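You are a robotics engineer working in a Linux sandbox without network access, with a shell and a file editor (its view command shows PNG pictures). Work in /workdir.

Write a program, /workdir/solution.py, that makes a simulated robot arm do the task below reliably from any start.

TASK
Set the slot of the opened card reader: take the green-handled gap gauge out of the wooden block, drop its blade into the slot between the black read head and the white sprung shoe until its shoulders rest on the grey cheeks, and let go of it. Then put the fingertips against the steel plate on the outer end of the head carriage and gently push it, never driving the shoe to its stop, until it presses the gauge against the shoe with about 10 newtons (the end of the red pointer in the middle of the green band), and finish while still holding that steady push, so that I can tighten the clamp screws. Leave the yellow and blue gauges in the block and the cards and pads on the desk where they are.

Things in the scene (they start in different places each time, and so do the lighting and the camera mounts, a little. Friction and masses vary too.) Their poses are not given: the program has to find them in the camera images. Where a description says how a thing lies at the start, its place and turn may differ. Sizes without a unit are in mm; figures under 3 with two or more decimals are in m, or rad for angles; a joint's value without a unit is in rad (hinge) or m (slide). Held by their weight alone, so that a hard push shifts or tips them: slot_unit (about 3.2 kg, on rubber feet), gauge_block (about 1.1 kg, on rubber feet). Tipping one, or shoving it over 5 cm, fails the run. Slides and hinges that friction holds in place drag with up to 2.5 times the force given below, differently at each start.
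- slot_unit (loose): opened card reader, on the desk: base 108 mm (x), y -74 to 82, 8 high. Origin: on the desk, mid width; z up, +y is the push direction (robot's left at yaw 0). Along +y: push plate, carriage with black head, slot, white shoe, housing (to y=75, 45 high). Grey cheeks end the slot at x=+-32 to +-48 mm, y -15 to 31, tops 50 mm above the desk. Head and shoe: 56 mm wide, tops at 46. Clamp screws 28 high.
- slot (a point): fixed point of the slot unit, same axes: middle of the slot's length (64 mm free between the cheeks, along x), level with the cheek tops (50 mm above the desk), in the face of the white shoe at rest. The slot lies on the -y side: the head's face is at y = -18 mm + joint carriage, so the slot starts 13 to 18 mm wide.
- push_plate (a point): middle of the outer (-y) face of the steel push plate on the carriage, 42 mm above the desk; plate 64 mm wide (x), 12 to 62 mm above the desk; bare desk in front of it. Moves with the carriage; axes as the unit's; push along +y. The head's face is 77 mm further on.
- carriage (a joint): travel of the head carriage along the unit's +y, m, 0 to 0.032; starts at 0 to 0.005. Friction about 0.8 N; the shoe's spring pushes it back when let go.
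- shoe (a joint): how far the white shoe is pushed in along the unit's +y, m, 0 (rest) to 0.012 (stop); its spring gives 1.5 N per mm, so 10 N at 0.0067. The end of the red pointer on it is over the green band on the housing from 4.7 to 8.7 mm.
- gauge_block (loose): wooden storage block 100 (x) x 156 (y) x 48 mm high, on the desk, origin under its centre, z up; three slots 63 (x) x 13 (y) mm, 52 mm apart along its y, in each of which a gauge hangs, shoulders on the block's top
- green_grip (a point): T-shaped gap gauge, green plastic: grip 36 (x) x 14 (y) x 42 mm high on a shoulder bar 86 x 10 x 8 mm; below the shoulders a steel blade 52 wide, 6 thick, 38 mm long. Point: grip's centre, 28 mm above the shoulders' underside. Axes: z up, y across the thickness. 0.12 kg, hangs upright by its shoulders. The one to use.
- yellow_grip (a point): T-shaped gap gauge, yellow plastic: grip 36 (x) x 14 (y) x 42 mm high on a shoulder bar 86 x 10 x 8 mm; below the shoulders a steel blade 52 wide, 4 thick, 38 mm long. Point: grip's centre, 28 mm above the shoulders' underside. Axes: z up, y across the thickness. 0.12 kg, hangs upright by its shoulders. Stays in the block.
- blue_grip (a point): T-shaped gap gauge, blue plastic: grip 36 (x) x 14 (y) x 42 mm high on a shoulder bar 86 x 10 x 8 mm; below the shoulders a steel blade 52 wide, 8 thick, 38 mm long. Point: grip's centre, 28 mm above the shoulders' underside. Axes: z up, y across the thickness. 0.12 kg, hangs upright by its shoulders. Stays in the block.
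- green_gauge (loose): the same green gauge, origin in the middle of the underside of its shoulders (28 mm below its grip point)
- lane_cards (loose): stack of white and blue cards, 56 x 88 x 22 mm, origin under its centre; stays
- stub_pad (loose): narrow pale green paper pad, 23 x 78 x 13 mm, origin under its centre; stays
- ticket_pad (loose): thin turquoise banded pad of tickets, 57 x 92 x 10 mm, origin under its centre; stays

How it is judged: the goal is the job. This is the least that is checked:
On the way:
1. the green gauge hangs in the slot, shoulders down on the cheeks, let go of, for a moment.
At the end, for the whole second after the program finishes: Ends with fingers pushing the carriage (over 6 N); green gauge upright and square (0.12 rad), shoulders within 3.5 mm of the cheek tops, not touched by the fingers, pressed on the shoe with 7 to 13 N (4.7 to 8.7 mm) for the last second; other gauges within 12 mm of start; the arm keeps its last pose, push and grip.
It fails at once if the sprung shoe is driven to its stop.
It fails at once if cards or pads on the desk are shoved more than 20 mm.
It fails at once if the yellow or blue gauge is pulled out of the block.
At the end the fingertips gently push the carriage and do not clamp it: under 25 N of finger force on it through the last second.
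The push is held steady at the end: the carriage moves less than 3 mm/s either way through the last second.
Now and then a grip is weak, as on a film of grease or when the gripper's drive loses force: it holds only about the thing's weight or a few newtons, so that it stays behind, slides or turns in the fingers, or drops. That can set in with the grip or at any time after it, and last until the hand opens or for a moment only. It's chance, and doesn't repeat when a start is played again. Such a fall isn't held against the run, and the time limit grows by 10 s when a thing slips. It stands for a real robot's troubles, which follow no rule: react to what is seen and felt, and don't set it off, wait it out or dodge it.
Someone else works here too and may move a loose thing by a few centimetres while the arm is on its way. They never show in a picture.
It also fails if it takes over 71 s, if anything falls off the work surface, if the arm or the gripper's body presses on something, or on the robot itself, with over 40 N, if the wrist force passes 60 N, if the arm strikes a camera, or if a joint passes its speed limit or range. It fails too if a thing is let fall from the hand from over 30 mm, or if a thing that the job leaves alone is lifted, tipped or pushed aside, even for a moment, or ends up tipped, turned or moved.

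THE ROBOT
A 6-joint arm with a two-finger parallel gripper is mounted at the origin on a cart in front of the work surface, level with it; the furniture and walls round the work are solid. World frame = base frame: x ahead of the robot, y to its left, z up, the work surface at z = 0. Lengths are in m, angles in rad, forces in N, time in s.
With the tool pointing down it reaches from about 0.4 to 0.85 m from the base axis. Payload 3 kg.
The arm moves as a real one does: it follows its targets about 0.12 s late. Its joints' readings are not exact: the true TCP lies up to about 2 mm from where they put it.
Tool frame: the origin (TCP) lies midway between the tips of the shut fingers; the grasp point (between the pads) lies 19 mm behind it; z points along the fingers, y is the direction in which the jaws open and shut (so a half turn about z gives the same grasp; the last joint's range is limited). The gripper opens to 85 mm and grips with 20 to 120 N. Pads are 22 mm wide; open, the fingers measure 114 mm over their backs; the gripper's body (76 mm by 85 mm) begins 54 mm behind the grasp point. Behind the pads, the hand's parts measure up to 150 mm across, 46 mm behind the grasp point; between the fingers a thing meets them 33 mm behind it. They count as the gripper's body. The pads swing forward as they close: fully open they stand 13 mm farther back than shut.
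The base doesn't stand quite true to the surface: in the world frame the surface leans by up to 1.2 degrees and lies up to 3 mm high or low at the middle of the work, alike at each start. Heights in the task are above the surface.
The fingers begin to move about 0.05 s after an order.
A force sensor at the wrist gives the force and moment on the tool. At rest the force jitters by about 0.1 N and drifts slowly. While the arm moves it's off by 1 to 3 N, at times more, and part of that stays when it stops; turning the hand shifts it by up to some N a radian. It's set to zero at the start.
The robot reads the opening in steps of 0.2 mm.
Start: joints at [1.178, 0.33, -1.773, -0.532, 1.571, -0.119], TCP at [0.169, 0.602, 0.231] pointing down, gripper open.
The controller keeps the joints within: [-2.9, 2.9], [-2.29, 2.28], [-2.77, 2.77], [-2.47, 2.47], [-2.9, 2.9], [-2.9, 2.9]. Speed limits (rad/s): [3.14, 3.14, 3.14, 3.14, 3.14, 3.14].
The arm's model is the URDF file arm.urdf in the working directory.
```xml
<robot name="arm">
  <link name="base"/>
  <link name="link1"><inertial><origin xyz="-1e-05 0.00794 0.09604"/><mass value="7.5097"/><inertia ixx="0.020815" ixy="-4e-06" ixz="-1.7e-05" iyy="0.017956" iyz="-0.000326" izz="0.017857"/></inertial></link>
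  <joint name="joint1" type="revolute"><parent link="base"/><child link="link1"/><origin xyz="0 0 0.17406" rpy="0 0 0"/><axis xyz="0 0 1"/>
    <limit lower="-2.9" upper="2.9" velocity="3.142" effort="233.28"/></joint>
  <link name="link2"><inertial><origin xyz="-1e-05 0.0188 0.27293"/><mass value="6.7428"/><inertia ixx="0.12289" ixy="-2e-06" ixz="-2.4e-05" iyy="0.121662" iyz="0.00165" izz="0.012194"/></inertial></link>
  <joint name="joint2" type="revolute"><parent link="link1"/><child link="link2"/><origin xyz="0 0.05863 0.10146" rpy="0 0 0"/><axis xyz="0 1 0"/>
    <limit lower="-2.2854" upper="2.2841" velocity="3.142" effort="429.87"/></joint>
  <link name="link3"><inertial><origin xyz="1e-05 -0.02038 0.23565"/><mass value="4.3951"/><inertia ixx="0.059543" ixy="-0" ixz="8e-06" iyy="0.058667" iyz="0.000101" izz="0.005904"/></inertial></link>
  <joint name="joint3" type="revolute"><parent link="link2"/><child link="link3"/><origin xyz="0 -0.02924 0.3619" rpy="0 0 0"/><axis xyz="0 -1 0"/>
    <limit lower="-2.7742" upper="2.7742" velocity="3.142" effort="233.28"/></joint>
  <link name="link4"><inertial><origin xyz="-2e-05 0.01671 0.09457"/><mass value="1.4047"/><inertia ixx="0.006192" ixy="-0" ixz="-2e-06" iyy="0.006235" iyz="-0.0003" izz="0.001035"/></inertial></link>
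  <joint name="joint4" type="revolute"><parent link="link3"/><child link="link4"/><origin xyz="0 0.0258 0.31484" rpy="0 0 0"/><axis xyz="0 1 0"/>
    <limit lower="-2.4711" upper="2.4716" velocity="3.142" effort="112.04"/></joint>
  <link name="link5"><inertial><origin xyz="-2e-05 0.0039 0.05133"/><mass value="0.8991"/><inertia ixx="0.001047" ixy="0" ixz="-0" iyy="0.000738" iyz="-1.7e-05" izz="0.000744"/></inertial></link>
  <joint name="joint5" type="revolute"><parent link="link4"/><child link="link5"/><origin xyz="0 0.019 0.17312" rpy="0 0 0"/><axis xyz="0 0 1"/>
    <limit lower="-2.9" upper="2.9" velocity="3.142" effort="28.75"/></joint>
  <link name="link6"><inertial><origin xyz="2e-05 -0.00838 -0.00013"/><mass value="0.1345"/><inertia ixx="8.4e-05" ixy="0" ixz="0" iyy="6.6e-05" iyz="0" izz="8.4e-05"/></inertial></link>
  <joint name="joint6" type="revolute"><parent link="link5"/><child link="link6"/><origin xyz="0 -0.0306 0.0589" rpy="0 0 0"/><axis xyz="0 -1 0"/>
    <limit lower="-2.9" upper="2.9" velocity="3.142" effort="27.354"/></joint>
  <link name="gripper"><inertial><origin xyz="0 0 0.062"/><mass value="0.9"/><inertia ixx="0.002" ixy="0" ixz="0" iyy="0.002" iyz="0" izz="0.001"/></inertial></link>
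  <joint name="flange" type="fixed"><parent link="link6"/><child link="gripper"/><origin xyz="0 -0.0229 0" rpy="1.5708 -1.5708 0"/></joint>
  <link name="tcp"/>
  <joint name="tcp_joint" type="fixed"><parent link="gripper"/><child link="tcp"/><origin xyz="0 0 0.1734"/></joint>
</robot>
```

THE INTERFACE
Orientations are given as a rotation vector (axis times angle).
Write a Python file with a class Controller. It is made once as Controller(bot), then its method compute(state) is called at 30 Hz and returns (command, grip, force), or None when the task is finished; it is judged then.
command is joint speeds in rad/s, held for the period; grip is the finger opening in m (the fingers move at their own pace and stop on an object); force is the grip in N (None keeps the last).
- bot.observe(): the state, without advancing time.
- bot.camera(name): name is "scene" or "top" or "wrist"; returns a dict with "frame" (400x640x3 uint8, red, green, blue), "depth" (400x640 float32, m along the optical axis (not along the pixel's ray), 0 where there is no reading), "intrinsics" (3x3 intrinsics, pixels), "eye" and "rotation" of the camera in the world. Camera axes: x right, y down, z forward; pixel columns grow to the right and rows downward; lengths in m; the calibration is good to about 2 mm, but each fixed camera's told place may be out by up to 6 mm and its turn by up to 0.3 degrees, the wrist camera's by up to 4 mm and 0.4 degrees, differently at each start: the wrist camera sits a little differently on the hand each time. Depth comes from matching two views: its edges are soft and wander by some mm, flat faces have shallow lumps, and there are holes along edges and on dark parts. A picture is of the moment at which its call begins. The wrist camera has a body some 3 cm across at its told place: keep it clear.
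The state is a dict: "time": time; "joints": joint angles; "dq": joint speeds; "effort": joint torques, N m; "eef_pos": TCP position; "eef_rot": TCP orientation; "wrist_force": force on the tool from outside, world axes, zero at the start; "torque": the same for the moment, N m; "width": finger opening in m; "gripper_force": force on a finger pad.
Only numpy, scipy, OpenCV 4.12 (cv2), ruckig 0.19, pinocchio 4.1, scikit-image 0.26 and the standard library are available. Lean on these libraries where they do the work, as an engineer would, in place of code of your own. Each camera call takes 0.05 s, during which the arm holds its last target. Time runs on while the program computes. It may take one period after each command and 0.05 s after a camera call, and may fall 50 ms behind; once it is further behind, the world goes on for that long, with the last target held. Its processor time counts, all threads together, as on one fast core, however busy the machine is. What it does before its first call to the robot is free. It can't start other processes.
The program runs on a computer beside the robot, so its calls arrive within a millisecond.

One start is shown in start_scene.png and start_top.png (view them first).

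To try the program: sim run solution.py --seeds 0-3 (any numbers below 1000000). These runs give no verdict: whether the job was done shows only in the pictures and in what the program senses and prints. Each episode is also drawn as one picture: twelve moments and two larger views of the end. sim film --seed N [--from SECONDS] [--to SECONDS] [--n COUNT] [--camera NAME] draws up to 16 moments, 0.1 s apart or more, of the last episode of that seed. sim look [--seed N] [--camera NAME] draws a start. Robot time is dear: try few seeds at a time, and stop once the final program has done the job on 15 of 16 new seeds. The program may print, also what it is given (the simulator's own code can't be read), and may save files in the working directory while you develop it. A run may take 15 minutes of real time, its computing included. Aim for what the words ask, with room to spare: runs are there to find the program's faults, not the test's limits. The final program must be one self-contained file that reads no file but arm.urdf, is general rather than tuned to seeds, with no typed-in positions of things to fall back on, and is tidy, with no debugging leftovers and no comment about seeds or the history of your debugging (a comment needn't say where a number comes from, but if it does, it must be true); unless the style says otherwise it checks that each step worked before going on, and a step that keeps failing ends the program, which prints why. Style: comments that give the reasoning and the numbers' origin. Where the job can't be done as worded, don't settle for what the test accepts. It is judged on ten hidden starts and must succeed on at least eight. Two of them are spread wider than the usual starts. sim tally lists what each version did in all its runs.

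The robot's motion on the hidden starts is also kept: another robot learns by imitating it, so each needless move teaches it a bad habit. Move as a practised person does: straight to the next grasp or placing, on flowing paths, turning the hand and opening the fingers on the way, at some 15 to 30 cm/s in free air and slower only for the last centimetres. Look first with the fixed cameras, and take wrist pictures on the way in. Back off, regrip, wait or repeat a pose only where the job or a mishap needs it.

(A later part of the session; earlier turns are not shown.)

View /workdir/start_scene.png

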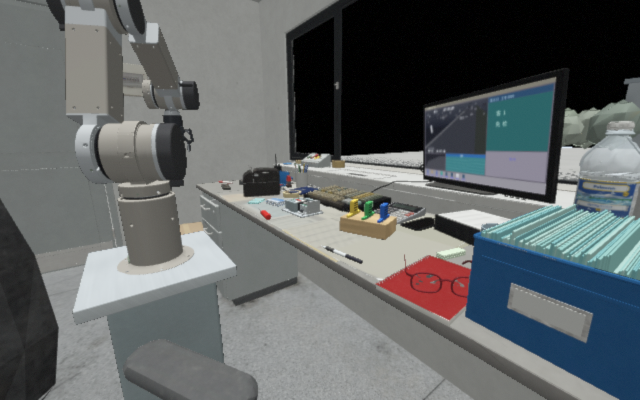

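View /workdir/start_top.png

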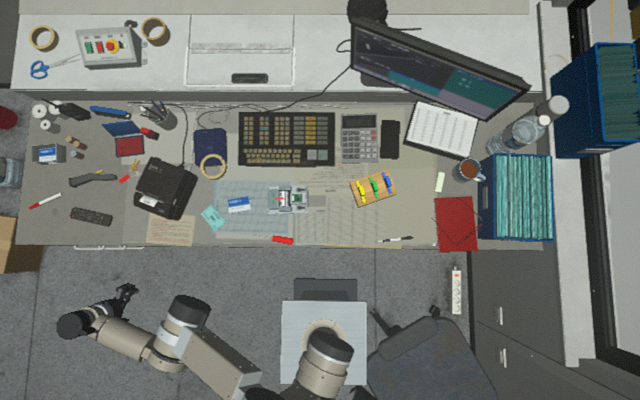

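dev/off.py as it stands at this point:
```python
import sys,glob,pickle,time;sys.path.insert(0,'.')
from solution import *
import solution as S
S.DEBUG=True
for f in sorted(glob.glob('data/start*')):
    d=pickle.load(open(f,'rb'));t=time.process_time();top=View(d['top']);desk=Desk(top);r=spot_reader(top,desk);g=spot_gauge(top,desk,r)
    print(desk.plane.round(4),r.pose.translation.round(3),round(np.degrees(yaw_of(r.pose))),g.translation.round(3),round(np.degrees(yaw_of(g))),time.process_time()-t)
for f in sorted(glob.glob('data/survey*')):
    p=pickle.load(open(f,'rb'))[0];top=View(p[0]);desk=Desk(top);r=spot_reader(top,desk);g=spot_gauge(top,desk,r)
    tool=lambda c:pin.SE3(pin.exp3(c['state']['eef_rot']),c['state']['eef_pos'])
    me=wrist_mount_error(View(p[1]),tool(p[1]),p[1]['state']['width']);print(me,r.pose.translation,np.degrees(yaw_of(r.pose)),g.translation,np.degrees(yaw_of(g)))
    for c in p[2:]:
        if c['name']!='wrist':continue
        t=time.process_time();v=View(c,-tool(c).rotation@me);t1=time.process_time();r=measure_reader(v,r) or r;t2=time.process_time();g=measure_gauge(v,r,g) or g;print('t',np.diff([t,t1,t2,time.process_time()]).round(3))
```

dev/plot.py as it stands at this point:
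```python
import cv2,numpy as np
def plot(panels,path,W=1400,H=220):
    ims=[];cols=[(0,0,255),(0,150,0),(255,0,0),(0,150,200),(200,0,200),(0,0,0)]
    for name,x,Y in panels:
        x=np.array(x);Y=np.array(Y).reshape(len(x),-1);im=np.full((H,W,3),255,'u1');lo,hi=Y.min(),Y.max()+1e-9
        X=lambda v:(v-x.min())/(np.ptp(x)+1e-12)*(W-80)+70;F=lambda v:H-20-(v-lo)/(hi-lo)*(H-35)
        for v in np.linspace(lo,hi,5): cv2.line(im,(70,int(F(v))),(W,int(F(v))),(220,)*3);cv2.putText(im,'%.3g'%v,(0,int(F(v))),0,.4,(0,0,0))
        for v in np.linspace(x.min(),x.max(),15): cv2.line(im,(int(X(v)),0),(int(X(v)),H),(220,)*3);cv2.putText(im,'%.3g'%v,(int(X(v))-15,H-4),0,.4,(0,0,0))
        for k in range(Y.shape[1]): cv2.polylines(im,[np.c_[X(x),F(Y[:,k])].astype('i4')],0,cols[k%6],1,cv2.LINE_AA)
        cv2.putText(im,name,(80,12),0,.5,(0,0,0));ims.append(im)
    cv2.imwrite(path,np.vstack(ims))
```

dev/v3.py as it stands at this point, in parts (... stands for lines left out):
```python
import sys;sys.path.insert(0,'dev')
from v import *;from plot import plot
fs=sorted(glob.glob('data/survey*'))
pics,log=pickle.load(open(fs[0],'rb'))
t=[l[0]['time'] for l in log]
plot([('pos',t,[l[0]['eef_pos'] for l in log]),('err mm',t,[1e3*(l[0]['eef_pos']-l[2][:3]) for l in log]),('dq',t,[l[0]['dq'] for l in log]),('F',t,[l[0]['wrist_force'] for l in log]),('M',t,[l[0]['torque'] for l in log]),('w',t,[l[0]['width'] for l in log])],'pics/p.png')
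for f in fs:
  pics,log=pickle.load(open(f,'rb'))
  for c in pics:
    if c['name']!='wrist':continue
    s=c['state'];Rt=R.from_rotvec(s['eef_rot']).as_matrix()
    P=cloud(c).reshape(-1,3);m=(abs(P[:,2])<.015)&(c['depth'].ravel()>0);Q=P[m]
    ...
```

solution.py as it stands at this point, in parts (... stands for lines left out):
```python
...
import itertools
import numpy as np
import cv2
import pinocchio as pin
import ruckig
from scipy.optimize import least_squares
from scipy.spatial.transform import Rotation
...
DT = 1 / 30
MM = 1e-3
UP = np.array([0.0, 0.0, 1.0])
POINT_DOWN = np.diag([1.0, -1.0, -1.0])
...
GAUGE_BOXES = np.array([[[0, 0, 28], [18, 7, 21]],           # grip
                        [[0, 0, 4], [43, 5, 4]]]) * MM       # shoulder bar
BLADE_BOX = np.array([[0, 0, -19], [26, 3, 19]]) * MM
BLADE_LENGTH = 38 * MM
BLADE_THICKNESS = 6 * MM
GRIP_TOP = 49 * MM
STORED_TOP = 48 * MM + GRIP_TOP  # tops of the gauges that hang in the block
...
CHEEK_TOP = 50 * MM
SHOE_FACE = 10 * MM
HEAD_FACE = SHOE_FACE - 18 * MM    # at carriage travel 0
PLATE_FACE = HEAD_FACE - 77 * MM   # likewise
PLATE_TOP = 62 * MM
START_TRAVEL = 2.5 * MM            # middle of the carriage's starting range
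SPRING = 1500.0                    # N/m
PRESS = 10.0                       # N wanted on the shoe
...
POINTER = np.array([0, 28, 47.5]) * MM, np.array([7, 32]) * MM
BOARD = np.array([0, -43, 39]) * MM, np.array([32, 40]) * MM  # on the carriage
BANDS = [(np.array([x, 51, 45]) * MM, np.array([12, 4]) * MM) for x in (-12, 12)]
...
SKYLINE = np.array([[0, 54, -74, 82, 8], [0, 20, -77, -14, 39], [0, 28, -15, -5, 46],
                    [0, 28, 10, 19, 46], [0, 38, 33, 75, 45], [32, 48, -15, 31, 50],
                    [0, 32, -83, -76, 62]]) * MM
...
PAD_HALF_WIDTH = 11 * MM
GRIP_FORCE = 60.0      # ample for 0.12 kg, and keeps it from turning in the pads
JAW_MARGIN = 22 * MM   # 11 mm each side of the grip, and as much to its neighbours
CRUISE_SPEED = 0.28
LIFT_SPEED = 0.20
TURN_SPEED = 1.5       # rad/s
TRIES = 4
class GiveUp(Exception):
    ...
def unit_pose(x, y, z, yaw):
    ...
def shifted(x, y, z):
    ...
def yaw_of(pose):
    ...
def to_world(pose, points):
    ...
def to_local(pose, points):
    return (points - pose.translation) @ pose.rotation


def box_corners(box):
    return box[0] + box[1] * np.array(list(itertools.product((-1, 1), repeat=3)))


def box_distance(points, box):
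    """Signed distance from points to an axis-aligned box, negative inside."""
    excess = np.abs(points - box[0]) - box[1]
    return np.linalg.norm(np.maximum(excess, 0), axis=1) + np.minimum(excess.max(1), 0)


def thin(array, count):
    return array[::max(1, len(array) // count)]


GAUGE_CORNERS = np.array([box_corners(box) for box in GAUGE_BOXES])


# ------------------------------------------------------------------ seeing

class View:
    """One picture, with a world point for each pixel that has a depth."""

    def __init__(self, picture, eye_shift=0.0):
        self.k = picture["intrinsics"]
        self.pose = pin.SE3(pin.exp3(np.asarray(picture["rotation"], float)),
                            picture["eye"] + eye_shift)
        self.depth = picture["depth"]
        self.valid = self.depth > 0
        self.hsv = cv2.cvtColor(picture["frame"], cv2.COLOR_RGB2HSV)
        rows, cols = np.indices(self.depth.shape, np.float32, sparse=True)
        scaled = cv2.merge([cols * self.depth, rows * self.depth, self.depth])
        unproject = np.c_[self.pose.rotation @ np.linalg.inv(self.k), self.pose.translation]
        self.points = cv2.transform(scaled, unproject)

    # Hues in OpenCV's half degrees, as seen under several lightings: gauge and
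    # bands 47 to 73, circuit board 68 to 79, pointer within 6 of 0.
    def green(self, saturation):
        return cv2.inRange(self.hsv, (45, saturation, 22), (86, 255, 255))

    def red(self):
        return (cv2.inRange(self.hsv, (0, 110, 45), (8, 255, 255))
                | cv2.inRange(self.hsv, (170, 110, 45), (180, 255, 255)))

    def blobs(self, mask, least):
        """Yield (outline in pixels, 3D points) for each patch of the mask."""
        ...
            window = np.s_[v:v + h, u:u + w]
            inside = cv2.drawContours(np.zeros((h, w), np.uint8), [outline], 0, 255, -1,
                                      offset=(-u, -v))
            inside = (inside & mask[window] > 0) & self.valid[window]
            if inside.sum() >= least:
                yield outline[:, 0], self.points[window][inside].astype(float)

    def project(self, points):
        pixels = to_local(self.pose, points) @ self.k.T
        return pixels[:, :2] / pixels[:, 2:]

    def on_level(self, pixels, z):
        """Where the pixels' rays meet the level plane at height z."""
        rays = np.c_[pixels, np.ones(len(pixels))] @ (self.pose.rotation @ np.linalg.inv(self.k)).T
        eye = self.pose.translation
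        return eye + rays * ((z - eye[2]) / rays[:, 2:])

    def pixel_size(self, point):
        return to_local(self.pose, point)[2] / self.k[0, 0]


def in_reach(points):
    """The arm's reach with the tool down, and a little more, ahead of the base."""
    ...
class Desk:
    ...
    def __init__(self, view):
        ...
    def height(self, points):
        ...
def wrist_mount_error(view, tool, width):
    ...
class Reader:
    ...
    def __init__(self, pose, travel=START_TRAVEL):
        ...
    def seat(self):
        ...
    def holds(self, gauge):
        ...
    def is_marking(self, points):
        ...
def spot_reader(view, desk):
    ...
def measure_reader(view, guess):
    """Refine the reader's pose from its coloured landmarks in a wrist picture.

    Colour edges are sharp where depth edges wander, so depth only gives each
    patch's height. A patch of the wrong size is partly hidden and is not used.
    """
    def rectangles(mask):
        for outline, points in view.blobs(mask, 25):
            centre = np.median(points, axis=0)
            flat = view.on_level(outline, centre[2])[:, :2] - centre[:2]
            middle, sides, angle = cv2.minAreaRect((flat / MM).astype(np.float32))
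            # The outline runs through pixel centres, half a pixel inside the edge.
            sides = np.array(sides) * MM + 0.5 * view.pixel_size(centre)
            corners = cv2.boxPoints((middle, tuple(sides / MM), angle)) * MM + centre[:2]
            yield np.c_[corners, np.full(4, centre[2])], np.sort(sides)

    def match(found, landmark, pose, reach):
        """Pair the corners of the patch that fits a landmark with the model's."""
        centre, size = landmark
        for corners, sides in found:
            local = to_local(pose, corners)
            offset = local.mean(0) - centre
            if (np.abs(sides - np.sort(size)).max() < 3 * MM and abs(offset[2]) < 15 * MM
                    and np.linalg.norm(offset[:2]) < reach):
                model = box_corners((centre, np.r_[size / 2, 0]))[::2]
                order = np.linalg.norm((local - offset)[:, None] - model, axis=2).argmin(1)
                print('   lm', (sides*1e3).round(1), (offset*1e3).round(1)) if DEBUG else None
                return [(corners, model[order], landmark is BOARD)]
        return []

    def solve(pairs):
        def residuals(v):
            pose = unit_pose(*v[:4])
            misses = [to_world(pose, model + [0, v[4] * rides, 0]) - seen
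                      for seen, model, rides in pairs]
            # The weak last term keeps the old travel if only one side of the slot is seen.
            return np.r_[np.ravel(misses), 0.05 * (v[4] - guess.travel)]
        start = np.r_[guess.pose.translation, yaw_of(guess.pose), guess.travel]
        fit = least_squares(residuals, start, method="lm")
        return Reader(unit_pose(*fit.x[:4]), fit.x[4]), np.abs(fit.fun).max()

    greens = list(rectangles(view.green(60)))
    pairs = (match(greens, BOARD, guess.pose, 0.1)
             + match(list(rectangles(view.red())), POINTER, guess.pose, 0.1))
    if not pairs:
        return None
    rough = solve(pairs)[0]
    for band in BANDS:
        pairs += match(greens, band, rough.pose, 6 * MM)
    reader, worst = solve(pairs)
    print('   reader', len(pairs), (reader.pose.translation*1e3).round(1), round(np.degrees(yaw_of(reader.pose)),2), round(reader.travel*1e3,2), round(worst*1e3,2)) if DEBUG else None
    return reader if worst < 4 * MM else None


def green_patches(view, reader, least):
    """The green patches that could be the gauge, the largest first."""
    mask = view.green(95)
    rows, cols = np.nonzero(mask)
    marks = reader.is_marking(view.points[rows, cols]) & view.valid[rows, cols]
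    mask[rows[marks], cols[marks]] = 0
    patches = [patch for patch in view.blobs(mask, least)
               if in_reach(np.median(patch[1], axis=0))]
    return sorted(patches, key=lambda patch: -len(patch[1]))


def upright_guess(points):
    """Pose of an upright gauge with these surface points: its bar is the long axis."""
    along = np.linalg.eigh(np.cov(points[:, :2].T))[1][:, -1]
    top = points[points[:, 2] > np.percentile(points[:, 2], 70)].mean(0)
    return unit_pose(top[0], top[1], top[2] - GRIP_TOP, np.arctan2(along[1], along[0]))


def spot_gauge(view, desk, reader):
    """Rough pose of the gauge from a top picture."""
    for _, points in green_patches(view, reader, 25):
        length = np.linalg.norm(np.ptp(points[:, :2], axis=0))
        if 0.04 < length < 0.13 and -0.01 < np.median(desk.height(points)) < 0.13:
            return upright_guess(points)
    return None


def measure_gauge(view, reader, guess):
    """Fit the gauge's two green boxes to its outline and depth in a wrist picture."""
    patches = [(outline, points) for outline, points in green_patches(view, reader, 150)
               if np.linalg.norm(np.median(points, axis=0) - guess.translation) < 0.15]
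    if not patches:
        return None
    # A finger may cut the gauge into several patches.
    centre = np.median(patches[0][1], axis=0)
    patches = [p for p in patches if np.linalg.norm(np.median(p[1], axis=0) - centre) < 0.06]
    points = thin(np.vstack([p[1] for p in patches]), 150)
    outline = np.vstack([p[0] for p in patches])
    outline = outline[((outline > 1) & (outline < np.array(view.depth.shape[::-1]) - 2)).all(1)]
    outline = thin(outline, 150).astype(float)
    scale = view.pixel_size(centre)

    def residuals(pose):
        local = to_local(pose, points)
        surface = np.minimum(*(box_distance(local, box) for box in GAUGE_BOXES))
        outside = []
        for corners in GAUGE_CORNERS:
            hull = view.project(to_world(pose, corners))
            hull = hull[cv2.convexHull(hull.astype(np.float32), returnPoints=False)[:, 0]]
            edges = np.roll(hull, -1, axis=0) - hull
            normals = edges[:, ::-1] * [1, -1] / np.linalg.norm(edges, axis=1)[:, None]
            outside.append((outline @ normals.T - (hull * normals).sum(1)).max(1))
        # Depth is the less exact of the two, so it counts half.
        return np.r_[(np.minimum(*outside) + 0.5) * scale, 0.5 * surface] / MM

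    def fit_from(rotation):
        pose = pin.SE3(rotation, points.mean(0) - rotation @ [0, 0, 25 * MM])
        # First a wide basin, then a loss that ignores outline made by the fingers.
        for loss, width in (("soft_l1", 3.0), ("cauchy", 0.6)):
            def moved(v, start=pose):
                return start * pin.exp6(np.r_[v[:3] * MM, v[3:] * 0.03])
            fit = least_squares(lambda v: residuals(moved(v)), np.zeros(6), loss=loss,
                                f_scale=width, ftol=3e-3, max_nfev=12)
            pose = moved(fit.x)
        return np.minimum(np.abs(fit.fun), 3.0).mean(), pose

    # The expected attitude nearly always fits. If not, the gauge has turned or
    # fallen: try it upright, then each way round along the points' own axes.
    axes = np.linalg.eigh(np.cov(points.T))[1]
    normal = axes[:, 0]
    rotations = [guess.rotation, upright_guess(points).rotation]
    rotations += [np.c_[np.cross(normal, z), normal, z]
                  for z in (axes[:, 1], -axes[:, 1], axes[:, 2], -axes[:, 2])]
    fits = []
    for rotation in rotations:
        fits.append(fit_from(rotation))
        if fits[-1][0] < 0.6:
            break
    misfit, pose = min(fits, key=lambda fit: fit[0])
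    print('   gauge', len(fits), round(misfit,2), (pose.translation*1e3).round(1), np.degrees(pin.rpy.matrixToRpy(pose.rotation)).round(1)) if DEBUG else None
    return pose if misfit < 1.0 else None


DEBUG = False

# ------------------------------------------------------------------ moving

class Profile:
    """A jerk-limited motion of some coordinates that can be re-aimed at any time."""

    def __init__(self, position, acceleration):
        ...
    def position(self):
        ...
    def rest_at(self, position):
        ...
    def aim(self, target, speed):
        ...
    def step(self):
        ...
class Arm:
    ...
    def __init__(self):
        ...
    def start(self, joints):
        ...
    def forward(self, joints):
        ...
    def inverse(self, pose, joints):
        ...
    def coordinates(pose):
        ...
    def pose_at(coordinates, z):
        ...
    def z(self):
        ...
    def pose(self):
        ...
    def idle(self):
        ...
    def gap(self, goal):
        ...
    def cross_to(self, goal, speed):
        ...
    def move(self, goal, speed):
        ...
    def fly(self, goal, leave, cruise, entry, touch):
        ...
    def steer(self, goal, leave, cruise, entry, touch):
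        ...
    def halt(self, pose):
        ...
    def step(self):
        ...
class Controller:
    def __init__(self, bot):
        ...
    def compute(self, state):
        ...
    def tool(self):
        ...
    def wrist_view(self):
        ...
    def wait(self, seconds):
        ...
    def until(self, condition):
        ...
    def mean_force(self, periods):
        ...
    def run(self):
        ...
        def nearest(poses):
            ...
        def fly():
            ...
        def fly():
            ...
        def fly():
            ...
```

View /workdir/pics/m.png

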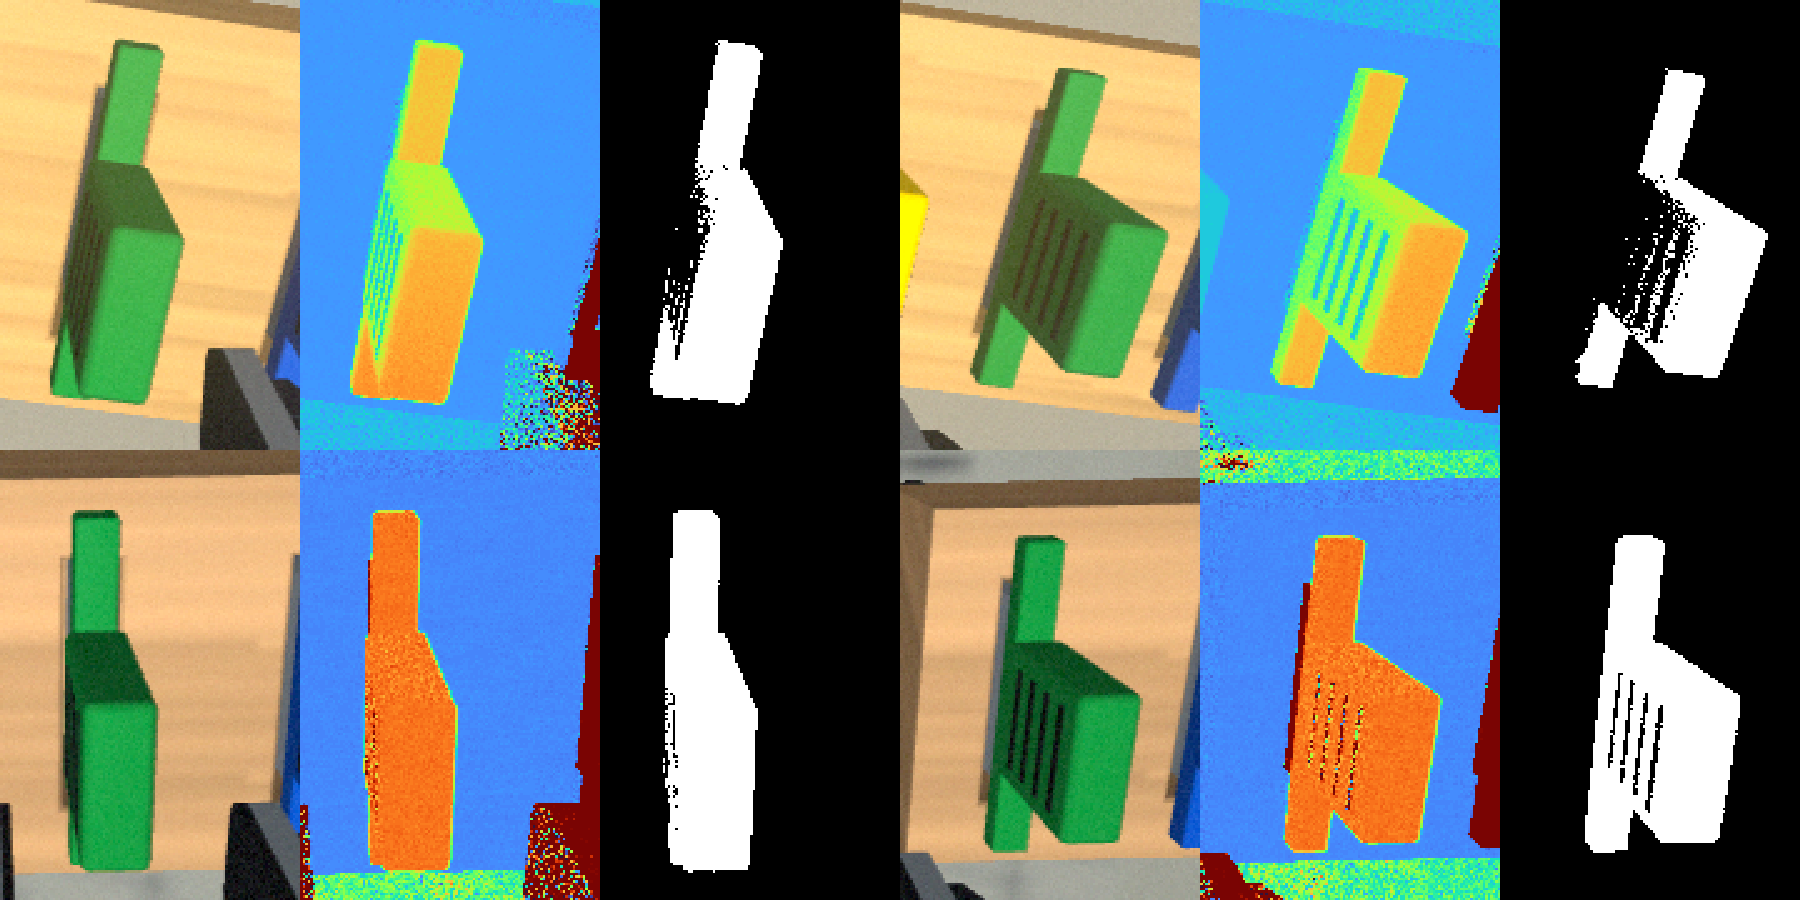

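```bash
cd /workdir; python3 - <<'E'
s=open('solution.py').read()
a=s.index("    # Hues in OpenCV's half degrees");b=s.index("    def red(self)")
s=s[:a]+'''    # Hues in OpenCV's half degrees, as seen under several lightings: the gauge
    # 60 to 72 (down to 36 on shaded faces in the wood's glare), the circuit
    # board 68 to 79, the pointer within 6 of 0; the yellow gauge stays under 30.
    def green(self):
        mask = cv2.inRange(self.hsv, (34, 70, 0), (84, 255, 255))
        # Noise gives black things every hue, so ask for some absolute colour too.
        chroma = cv2.multiply(self.hsv[..., 1], self.hsv[..., 2], scale=1 / 255)
        return cv2.morphologyEx(mask & cv2.inRange(chroma, 15, 255), cv2.MORPH_CLOSE, None)

'''+s[b:]
s=s.replace("view.green(60)","view.green()").replace("view.green(95)","view.green()")
a=s.index("    def project(self");b=s.index("    def pixel_size")
s=s[:a]+'''    def rays(self, pixels):
        return np.c_[pixels, np.ones(len(pixels))] @ (self.pose.rotation @ np.linalg.inv(self.k)).T

    def on_level(self, pixels, z):
        """Where the pixels' rays meet the level plane at height z."""
        eye, rays = self.pose.translation, self.rays(pixels)
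        return eye + rays * ((z - eye[2]) / rays[:, 2:])

'''+s[b:]
a=s.index("def box_distance");b=s.index("def thin")
s=s[:a]+'''def box_distance(points, box):
    """Signed distance from points to an axis-aligned box, negative inside."""
    excess = np.abs(points - box[0]) - box[1]
    return np.linalg.norm(np.maximum(excess, 0), axis=-1) + np.minimum(excess.max(-1), 0)


def ray_miss(eye, rays, box):
    """By how much rays miss an axis-aligned box, negative where they pass through it.

    A line clears a box if it does so when seen along any one of the box's axes.
    """
    j, k = [1, 2, 0], [2, 0, 1]
    origin, half, a, b = eye - box[0], box[1], rays[..., j], rays[..., k]
    miss = np.abs(b * origin[..., j] - a * origin[..., k]) - np.abs(b) * half[j] - np.abs(a) * half[k]
    return (miss / np.hypot(a, b)).max(-1)


'''+s[b:]
s=s.replace("GAUGE_CORNERS = np.array([box_corners(box) for box in GAUGE_BOXES])\n\n\n","")
a=s.index("    outline = thin(outline, 150)");b=s.index("    # The expected attitude")
s=s[:a]+'''    rays = view.rays(thin(outline, 120))
    half_pixel = 0.5 * view.pixel_size(centre)  # the outline lies this far inside the edge

    def residuals(poses):
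        """Misfits in mm, a row for each pose."""
        turns = np.array([pose.rotation for pose in poses])
        places = np.array([pose.translation for pose in poses])[:, None]
        eye, sight = (view.pose.translation - places) @ turns, rays @ turns
        local = (points - places) @ turns
        edge = np.minimum(*(ray_miss(eye, sight, box) for box in GAUGE_BOXES))
        surface = np.minimum(*(box_distance(local, box) for box in GAUGE_BOXES))
        # Depth is the less exact of the two, so it counts half.
        return np.hstack([edge + half_pixel, 0.5 * surface]) / MM

    def fit_from(rotation):
        start = pin.SE3(rotation, points.mean(0) - rotation @ [0, 0, 25 * MM])

        def pose(v):  # scaled so that each unit moves the surface by about 1 mm
            return start * pin.exp6(np.r_[v[:3] * MM, v[3:] * 0.03])

        def jacobian(v):  # all finite differences in one batch, to fit in a period
            rows = residuals([pose(v + step) for step in 0.01 * np.eye(7, 6)])
            return (rows[:6] - rows[6]).T / 0.01

        # First a wide basin, then a loss that ignores outline made by the fingers.
        v = np.zeros(6)
        for loss, width in (("soft_l1", 3.0), ("cauchy", 0.6)):
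            fit = least_squares(lambda v: residuals([pose(v)])[0], v, jacobian, loss=loss,
                                f_scale=width, x_scale=5.0, ftol=3e-3, max_nfev=12)
            v = fit.x
        return np.minimum(np.abs(fit.fun), 3.0).mean(), pose(v)

'''+s[b:]
s=s.replace("for p in patches]), 150)","for p in patches]), 100)")
open('solution.py','w').write(s)
E
python3 dev/off.py | grep -v lm; cat > dev/go.sh <<'E'
cat solution.py dev/hooks.py $2 > dev/dbg.py; sim run dev/dbg.py --seeds $1 | grep -v '   lm'
E
bash dev/go.sh 0-1
```

```text
[ 0.0092 -0.0064  0.0018] [0.49  0.004 0.006] 0 [ 0.534 -0.243  0.05 ] -170 0.11126294399999992
[ 0.009  -0.0024  0.003 ] [0.514 0.191 0.007] -20 [ 0.492 -0.167  0.048] 180 0.1005183489999999
[ 0.0122 -0.001   0.0012] [0.541 0.179 0.008] -16 [ 0.618 -0.323  0.049] -176 0.09531142699999995
[ 0.0119  0.0018 -0.0007] [0.517 0.13  0.006] 20 [ 0.433  0.426 -0.033] 72 0.09907105000000005
[ 0.0151 -0.0025 -0.007 ] [0.564 0.031 0.001] 16 [ 0.585 -0.174  0.043] 169 0.09524530400000009
[ 0.0141 -0.0036 -0.0045] [0.496 0.07  0.002] -16 [ 0.531 -0.341  0.045] -162 0.06710104900000013
[ 0.0128 -0.0005 -0.0103] [ 0.517  0.244 -0.004] -16 [ 0.609 -0.365  0.04 ] 179 0.07556987599999987
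[ 0.0152 -0.0048 -0.0049] [0.506 0.117 0.002] -8 [ 0.609 -0.241  0.044] -158 0.050385580000000374
[-0.0016172  -0.00253871  0.        ] [0.51628954 0.1295524  0.00574138] 19.999999999999996 [ 0.43525438  0.42577162 -0.03297938] 72.30240722886957
   reader 4 [516.4 122.6   5.5] 18.17 3.11 0.81
t [0.003 0.012 0.004]
   reader 4 [517.  122.    5.4] 18.31 3.15 0.73
t [0.027 0.014 0.005]
   reader 4 [516.9 122.    5.9] 18.26 2.98 0.96
t [0.005 0.013 0.004]
   reader 4 [517.  121.5   5.7] 18.21 3.4 0.71
t [0.003 0.014 0.003]
t [0.004 0.005 0.003]
t [0.004 0.004 0.003]
t [0.004 0.005 0.005]
[-0.00284032  0.00178668  0.        ] [0.51431989 0.19194539 0.00725807] -19.999999999999993 [ 0.49087702 -0.16631594  0.04884164] 179.8303164092877
   reader 4 [506.4 189.6   3.6] -19.18 0.96 1.13
t [0.003 0.01  0.003]
   reader 4 [507.  188.7   4.2] -19.12 1.01 1.18
t [0.003 0.009 0.003]
   reader 4 [506.9 189.2   4.9] -19.11 0.76 1.11
t [0.003 0.009 0.003]
   reader 4 [506.2 188.1   4.5] -19.25 0.76 1.01
t [0.004 0.01  0.003]
   gauge 1 0.33 [ 490.4 -169.1   52.4] [  -0.2    0.  -178.7]
t [0.003 0.004 0.021]
   gauge 1 0.3 [ 490.2 -169.8   53. ] [-1.000e-01 -3.000e-01 -1.789e+02]
t [0.004 0.003 0.029]
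   gauge 1 0.35 [ 490.2 -169.9   51.3] [-1.000e-01  4.000e-01 -1.788e+02]
t [0.004 0.004 0.015]
seed 0: ran (16.4 s)
  peaks (forces smoothed over 0.04 s; joint_speed as a share of its limit): {'wrist_N': 31.38, 'joint_speed': 0.52}
  printed:
     pic 0 top 0.0 [169. 601. 231.]
     pic 1 wrist 0.05 [169. 601. 231.]
     pic 2 wrist 3.07 [444. -57. 180.]
       gauge 1 0.3 [ 490.1 -169.6   50.5] [-3.000e-01 -1.000e-01 -1.793e+02]
     pic 3 wrist 3.68 [ 486. -165.  141.]
       gauge 1 0.32 [ 490.3 -169.5   52.9] [-1.000e-01 -1.000e-01 -1.789e+02]
     pic 4 wrist 5.53 [ 487. -168.   89.]
       gauge 1 0.59 [ 486.6 -170.5   76.8] [   2.6   -1.  -172.8]
    hold 5.5333 [-0.1  3.  11.9] [  3.1   0.5 173.8]
     pic 5 wrist 7.05 [503.  79. 169.]
       reader 4 [507.  190.2   5.2] -19.07 0.5 1.34
       gauge 6 0.62 [502.1  76.7 157.1] [  1.2  -1.1 169.2]
    hold 7.05 [-0.3  2.9 11.8] [  3.1   0.8 174. ]
     pic 6 wrist 7.77 [510. 190. 135.]
       reader 4 [507.2 188.8   4.3] -19.04 0.77 1.1
       gauge 6 0.62 [509.4 188.  123.1] [  0.4   0.3 161.7]
    hold 7.7667 [-0.2  3.  11.9] [  3.2   0.4 174.2]
    seat [ 1.31815597e+00 -1.06614842e-02  3.64997384e+01] [-5.03705497  0.82275091 29.50870809]
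     pic 7 wrist 9.72 [491. 138. 125.]
       reader 4 [506.5 189.    4.5] -19.19 0.72 0.95
       gauge 1 0.26 [510.8 188.3  54.8] [  0.9   0.  -22.4]
    seated (np.True_, array([ 4.26334433, -0.68543859,  0.25841889]))
     pic 8 wrist 10.27 [479. 105. 101.]
       reader 1 [506.4 188.8   4.5] -19.23 0.72 0.12
       gauge 1 0.24 [510.6 188.2  54.8] [  0.    0.  -22.5]
    seated (np.True_, array([ 4.10018599, -0.61810797,  0.32547105]))
     pic 9 wrist 15.05 [481. 115.  43.]
       reader 1 [513.4 206.7   5. ] -19.29 0.72 0.05
    data/run_1799218756551.pkl
seed 1: stopped at 2.83 s: the force at the wrist passed 60 N (2.83 s, 0.05 s of it while the program computed)
  peaks (forces smoothed over 0.04 s; joint_speed as a share of its limit): {'wrist_N': 62.53, 'joint_speed': 0.18}
  printed:
     pic 0 top 0.0 [169. 601. 231.]
     pic 1 wrist 0.05 [169. 601. 231.]
     pic 2 wrist 1.22 [328. 498. 183.]
     pic 3 wrist 1.83 [432. 429. 142.]
seed 0 drawn, picture: /workdir/pics/film_12_0.png
seed 1 drawn, picture: /workdir/pics/film_12_1.png
2 run
```

```bash
cd /workdir; cat > dev/show.py <<'E'
import sys,glob,pickle,time;sys.path.insert(0,'.')
from solution import *
f=sys.argv[1];d=pickle.load(open(f,'rb'));ims=[]
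for i in map(int,sys.argv[2:]):
    c=d['pics'][i];v=View(c);fr=cv2.convertScaleAbs(c['frame'][...,::-1],alpha=1.5)
    cv2.drawContours(fr,cv2.findContours(v.green(),0,1)[0],-1,(255,0,255),1);cv2.putText(fr,str(i),(5,20),0,.7,(0,255,255),2);ims.append(fr)
if len(ims)%2:ims.append(ims[0]*0)
cv2.imwrite('pics/x.png',np.vstack([np.hstack(ims[i:i+2]) for i in range(0,len(ims),2)]))
E
cat > dev/pl.py <<'E'
import sys,pickle;sys.path.insert(0,'dev')
from plot import *
log=pickle.load(open(sys.argv[1],'rb'))['log']
if len(sys.argv)>2: log=[l for l in log if float(sys.argv[2])<=l[0]['time']<=float(sys.argv[3])]
t=np.array([l[0]['time'] for l in log]);p=np.array([l[0]['eef_pos'] for l in log]);v=np.gradient(p,t,axis=0)
plot([('z',t,p[:,2]),('v mm/s',t,np.c_[v,np.linalg.norm(v,axis=1)]*1e3),('ref-pos mm',t,[1e3*(l[1]-l[0]['eef_pos']) for l in log]),('F',t,[l[0]['wrist_force'] for l in log]),('w mm',t,[l[0]['width']*1e3 for l in log]),('gf',t,[l[0]['gripper_force'] for l in log])],'pics/p.png')
E
python3 dev/show.py data/run_1799218756551.pkl 3 4 5 6 7 8 9; python3 dev/pl.py data/run_1799218756551.pkl
```

View /workdir/pics/x.png

View /workdir/pics/p.png

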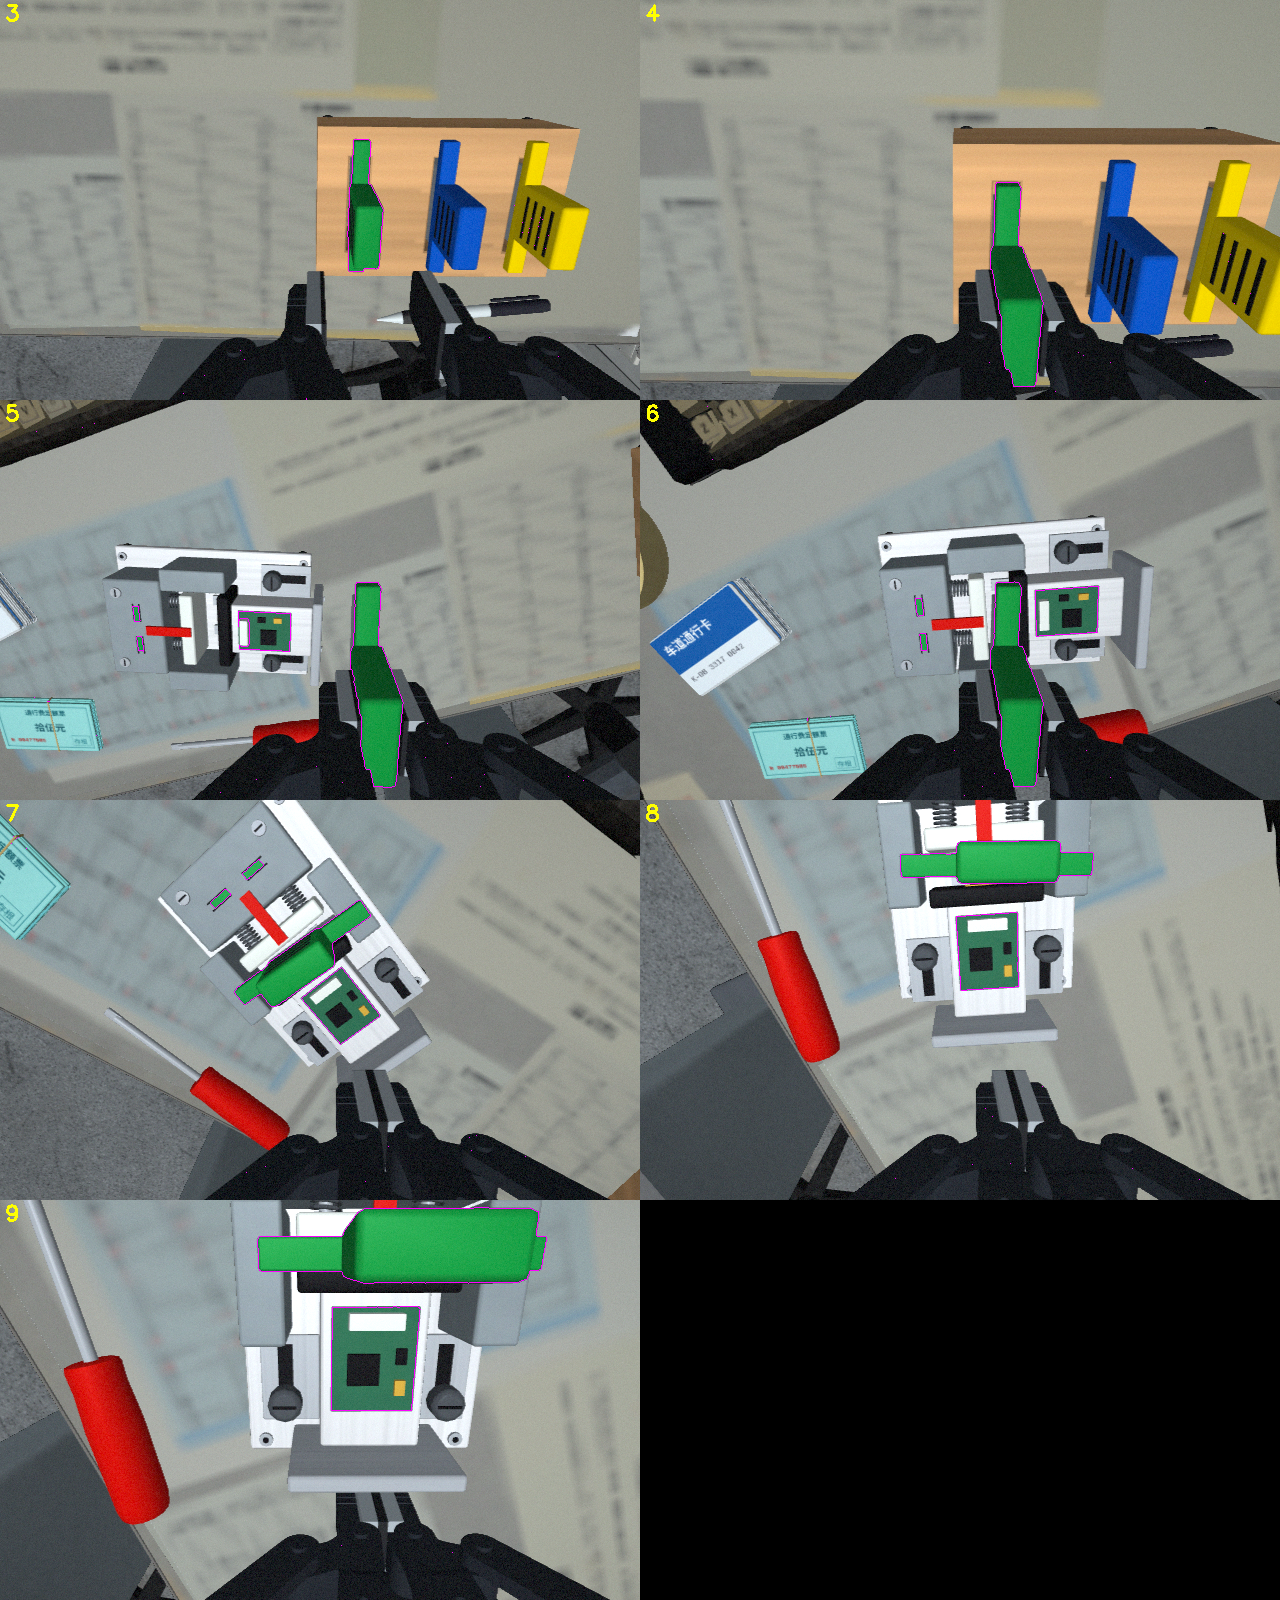

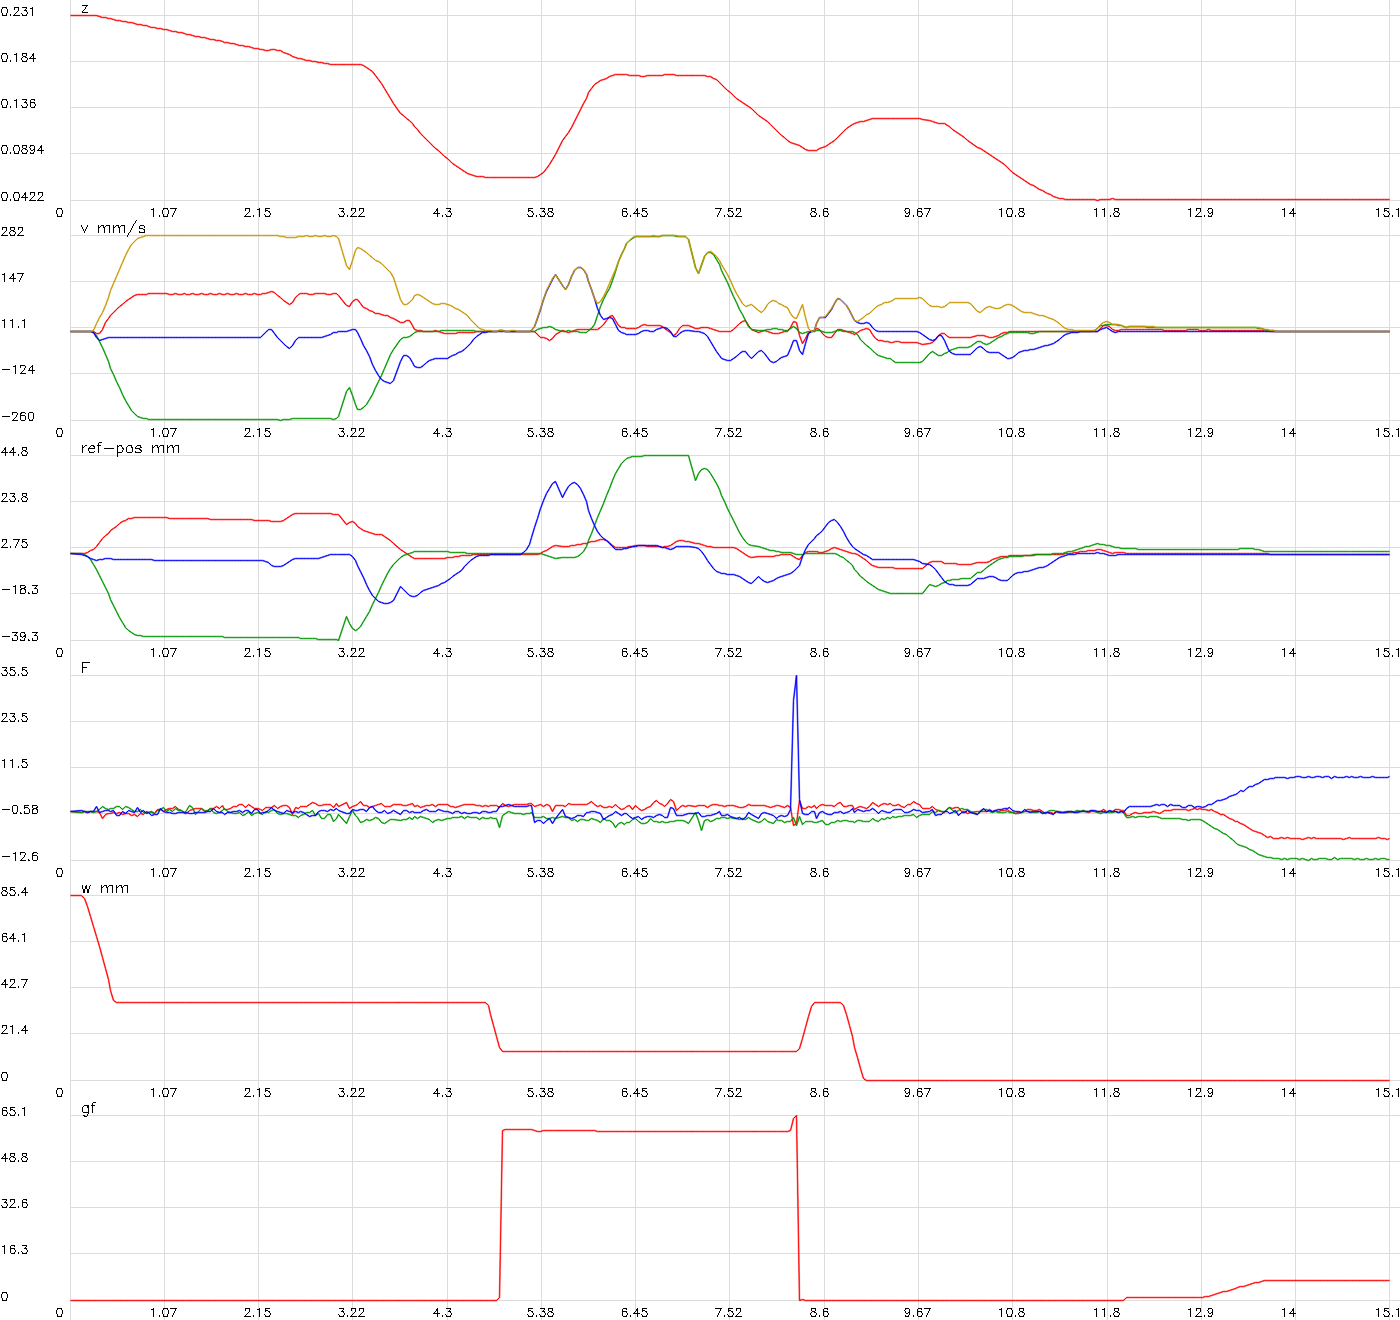

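```bash
cd /workdir; python3 - <<'E'
s=open('solution.py').read()

# ---- perception
a=s.index("def green_patches");b=s.index("def upright_guess")
s=s[:a]+'''def green_patches(view, reader, least):
    """The green patches that could be the gauge, the largest first."""
    mask = view.green()
    rows, cols = np.nonzero(mask)
    marks = reader.is_marking(view.points[rows, cols]) & view.valid[rows, cols]
    mask[rows[marks], cols[marks]] = 0
    # Edges between yellow and blue things are greenish too, but only the gauge
    # has a core of pure green: its lit faces.
    count, labels = cv2.connectedComponents(mask)
    core = cv2.inRange(view.hsv, (54, 115, 40), (78, 255, 255))
    pure = np.bincount(labels[core > 0], minlength=count) >= least / 2
    mask[rows, cols] *= pure[labels[rows, cols]]
    patches = [patch for patch in view.blobs(mask, least)
               if in_reach(np.median(patch[1], axis=0))]
    return sorted(patches, key=lambda patch: -len(patch[1]))


'''+s[b:]
s=s.replace("0.04 < length < 0.13","0.06 < length < 0.14")
s=s.replace('''def measure_gauge(view, reader, guess):
    """Fit the gauge's two green boxes to its outline and depth in a wrist picture."""
''','''def measure_gauge(view, reader, guess, jaw_axis=None):
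    """Fit the gauge's two green boxes to its outline and depth in a wrist picture.

    For a held gauge, jaw_axis is the gauge's axis along which the pads clamp it:
    it can then only slide between them and turn about that axis.
    """
''')
s=s.replace("guess.translation) < 0.15]","guess.translation) < 0.25]")
a=s.index("    def fit_from(rotation)");b=s.index("DEBUG = False")
s=s[:a]+'''    # Twists that the fit may use, each moving the surface by about 1 mm.
    twists = np.diag([MM] * 3 + [0.03] * 3)
    if jaw_axis is not None:
        twists = twists[[axis for axis in range(3) if axis != jaw_axis] + [3 + jaw_axis]]
    free = len(twists)

    def fit_from(rotation):
        start = pin.SE3(rotation, guess.translation)

        def pose(v):
            twist = v @ twists
            return start * pin.SE3(pin.exp3(twist[3:]), twist[:3])

        def jacobian(v):  # all finite differences in one batch, to fit in a period
            rows = residuals([pose(v + step) for step in 0.01 * np.eye(free + 1, free)])
            return (rows[:-1] - rows[-1]).T / 0.01

        # Start with the green parts' middle on the points. First a wide basin,
        # then a loss that ignores outline made by the fingers.
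        v = twists[:, :3] @ (to_local(start, points.mean(0)) - GAUGE_BOXES[0, 0]) / MM ** 2
        for loss, width in (("soft_l1", 3.0), ("cauchy", 0.6)):
            fit = least_squares(lambda v: residuals([pose(v)])[0], v, jacobian, loss=loss,
                                f_scale=width, x_scale=5.0, ftol=3e-3, max_nfev=12)
            v = fit.x
        return np.minimum(np.abs(fit.fun), 3.0).mean(), pose(v)

    misfit, pose = fit_from(guess.rotation)
    if jaw_axis is None and misfit > 0.55:
        # It has turned or fallen: try it upright, and each way round along the points' own axes.
        normal, short, long = np.linalg.eigh(np.cov(points.T))[1].T
        rotations = [np.c_[np.cross(normal, z), normal, z] for z in (short, -short, long, -long)]
        fits = [fit_from(rotation) for rotation in rotations + [upright_guess(points).rotation]]
        misfit, pose = min(fits + [(misfit, pose)], key=lambda fit: fit[0])
    print('   gauge', jaw_axis, round(misfit,2), (pose.translation*1e3).round(1), np.degrees(pin.rpy.matrixToRpy(pose.rotation)).round(1).tolist()) if DEBUG else None
    # Mean misfits are about 0.3 mm in the open, and more where fingers hide edges.
    return pose if misfit < (0.9 if jaw_axis is None else 1.3) else None


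'''+s[b:]
open('solution.py','w').write(s)
E
python3 dev/off.py | grep -v 'lm\|reader'
cat > dev/off2.py <<'E'
import sys,glob,pickle,time;sys.path.insert(0,'.')
from solution import *
import solution as S
S.DEBUG=True
d=pickle.load(open('data/run_1799218756551.pkl','rb'));r=Reader(pin.SE3(d['reader'][0]));r=Reader(unit_pose(.507,.189,.0045,np.radians(-19.1)))
tool=lambda c:pin.SE3(pin.exp3(c['state']['eef_rot']),c['state']['eef_pos'])
for i in (4,5,6):
  for dz,th in((0,0),(.015,.4),(-.01,-.5)):
    c=d['pics'][i];v=View(c,-tool(c).rotation@d['mount']);h=pin.SE3(pin.rpy.rpyToMatrix(0,th,0)@POINT_DOWN,np.array([0,0,.012+dz]))
    t=time.process_time();g=measure_gauge(v,r,tool(c)*h,1);h=tool(c).actInv(g);print(h.translation*1e3,np.degrees(pin.rpy.matrixToRpy(h.rotation@POINT_DOWN)),time.process_time()-t)
E
python3 dev/off2.py
```

```text
[ 0.0092 -0.0064  0.0018] [0.49  0.004 0.006] 0 [ 0.534 -0.243  0.05 ] -170 0.2064122369999999
[ 0.009  -0.0024  0.003 ] [0.514 0.191 0.007] -20 [ 0.492 -0.167  0.048] 180 0.15546196400000012
[ 0.0122 -0.001   0.0012] [0.541 0.179 0.008] -16 [ 0.618 -0.323  0.049] -176 0.10146376600000018
[ 0.0119  0.0018 -0.0007] [0.517 0.13  0.006] 20 [ 0.587 -0.253  0.05 ] 172 0.112752301
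[ 0.0151 -0.0025 -0.007 ] [0.564 0.031 0.001] 16 [ 0.585 -0.174  0.043] 169 0.13409761999999992
[ 0.0141 -0.0036 -0.0045] [0.496 0.07  0.002] -16 [ 0.531 -0.341  0.045] -162 0.09046029599999983
[ 0.0128 -0.0005 -0.0103] [ 0.517  0.244 -0.004] -16 [ 0.609 -0.365  0.04 ] 179 0.1727427079999999
[ 0.0152 -0.0048 -0.0049] [0.506 0.117 0.002] -8 [ 0.609 -0.241  0.044] -158 0.09484820800000016
[-0.0016172  -0.00253871  0.        ] [0.51628954 0.1295524  0.00574138] 19.999999999999996 [ 0.5852987  -0.25364767  0.05049324] 172.60033311299858
t [0.006 0.024 0.007]
t [0.037 0.025 0.007]
t [0.004 0.022 0.007]
t [0.005 0.021 0.007]
   gauge None 0.37 [ 590.7 -261.6   55.2] [0.4, -0.1, 171.7]
t [0.006 0.008 0.029]
   gauge None 0.31 [ 590.8 -262.1   55. ] [0.5, 0.5, 171.9]
t [0.004 0.008 0.03 ]
   gauge None 0.36 [ 590.6 -261.6   54.1] [0.5, 0.5, 171.8]
t [0.006 0.009 0.029]
[-0.00284032  0.00178668  0.        ] [0.51431989 0.19194539 0.00725807] -19.999999999999993 [ 0.49087702 -0.16631594  0.04884164] 179.8303164092877
t [0.004 0.011 0.004]
t [0.004 0.011 0.005]
t [0.005 0.012 0.004]
t [0.004 0.011 0.004]
   gauge None 0.33 [ 490.4 -169.1   52.4] [-0.2, 0.0, -178.7]
t [0.004 0.006 0.019]
   gauge None 0.3 [ 490.2 -169.8   53. ] [-0.1, -0.3, -178.9]
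t [0.005 0.004 0.021]
   gauge None 0.35 [ 490.2 -169.9   51.3] [-0.1, 0.4, -178.8]
t [0.004 0.005 0.016]
   gauge 1 0.73 [ 485.9 -167.5   76.5] [0.4, 1.2, 1.1]
[-6.87219082e-01 -5.69206141e-15  1.21489462e+01] [-2.59220675e-18 -6.46158746e-01  2.29859389e-16] 0.032944375000000026
   gauge 1 0.73 [ 485.9 -167.5   76.5] [0.4, 1.2, 1.1]
[-6.92909373e-01 -6.78981611e-15  1.21442962e+01] [-4.60258718e-18 -6.63273087e-01  3.97595976e-16] 0.026729439999999993
   gauge 1 0.73 [ 485.9 -167.5   76.5] [0.4, 1.2, 1.1]
[-7.00473306e-01 -1.63714528e-14  1.21365934e+01] [ 4.77418307e-17 -6.73822023e-01  1.66183050e-16] 0.03557870900000015
   gauge 1 0.74 [502.5  79.6 156.8] [1.8, 1.2, -16.8]
[-8.20590234e-01  1.36067373e-14  1.21798064e+01] [-1.84346627e-17 -7.90785841e-01  1.33571170e-15] 0.02595640399999999
   gauge 1 0.74 [502.5  79.6 156.8] [1.8, 1.2, -16.8]
[-8.04515718e-01 -3.17671237e-14  1.21917932e+01] [-4.55784667e-16 -7.48829968e-01  4.45439939e-15] 0.025708904000000032
   gauge 1 0.74 [502.5  79.6 156.8] [1.8, 1.2, -16.8]
[-8.02524853e-01 -1.29020059e-14  1.21949167e+01] [ 7.86441443e-16 -7.42715503e-01  6.70954624e-16] 0.03221141399999983
   gauge 1 0.75 [510.2 190.9 122.8] [2.9, -0.2, -24.1]
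[-6.55115546e-01  1.09504419e-14  1.22766861e+01] [ 0.         -0.27150008  0.        ] 0.02643733699999995
   gauge 1 0.75 [510.2 190.9 122.8] [2.9, -0.2, -24.1]
[-6.55084987e-01  8.67361738e-15  1.22767156e+01] [ 0.         -0.27141056  0.        ] 0.02794666999999995
   gauge 1 0.75 [510.2 190.9 122.8] [2.9, -0.2, -24.1]
[-6.44332376e-01  3.90312782e-14  1.22842012e+01] [ 0.         -0.25762286  0.        ] 0.030942919999999763
```

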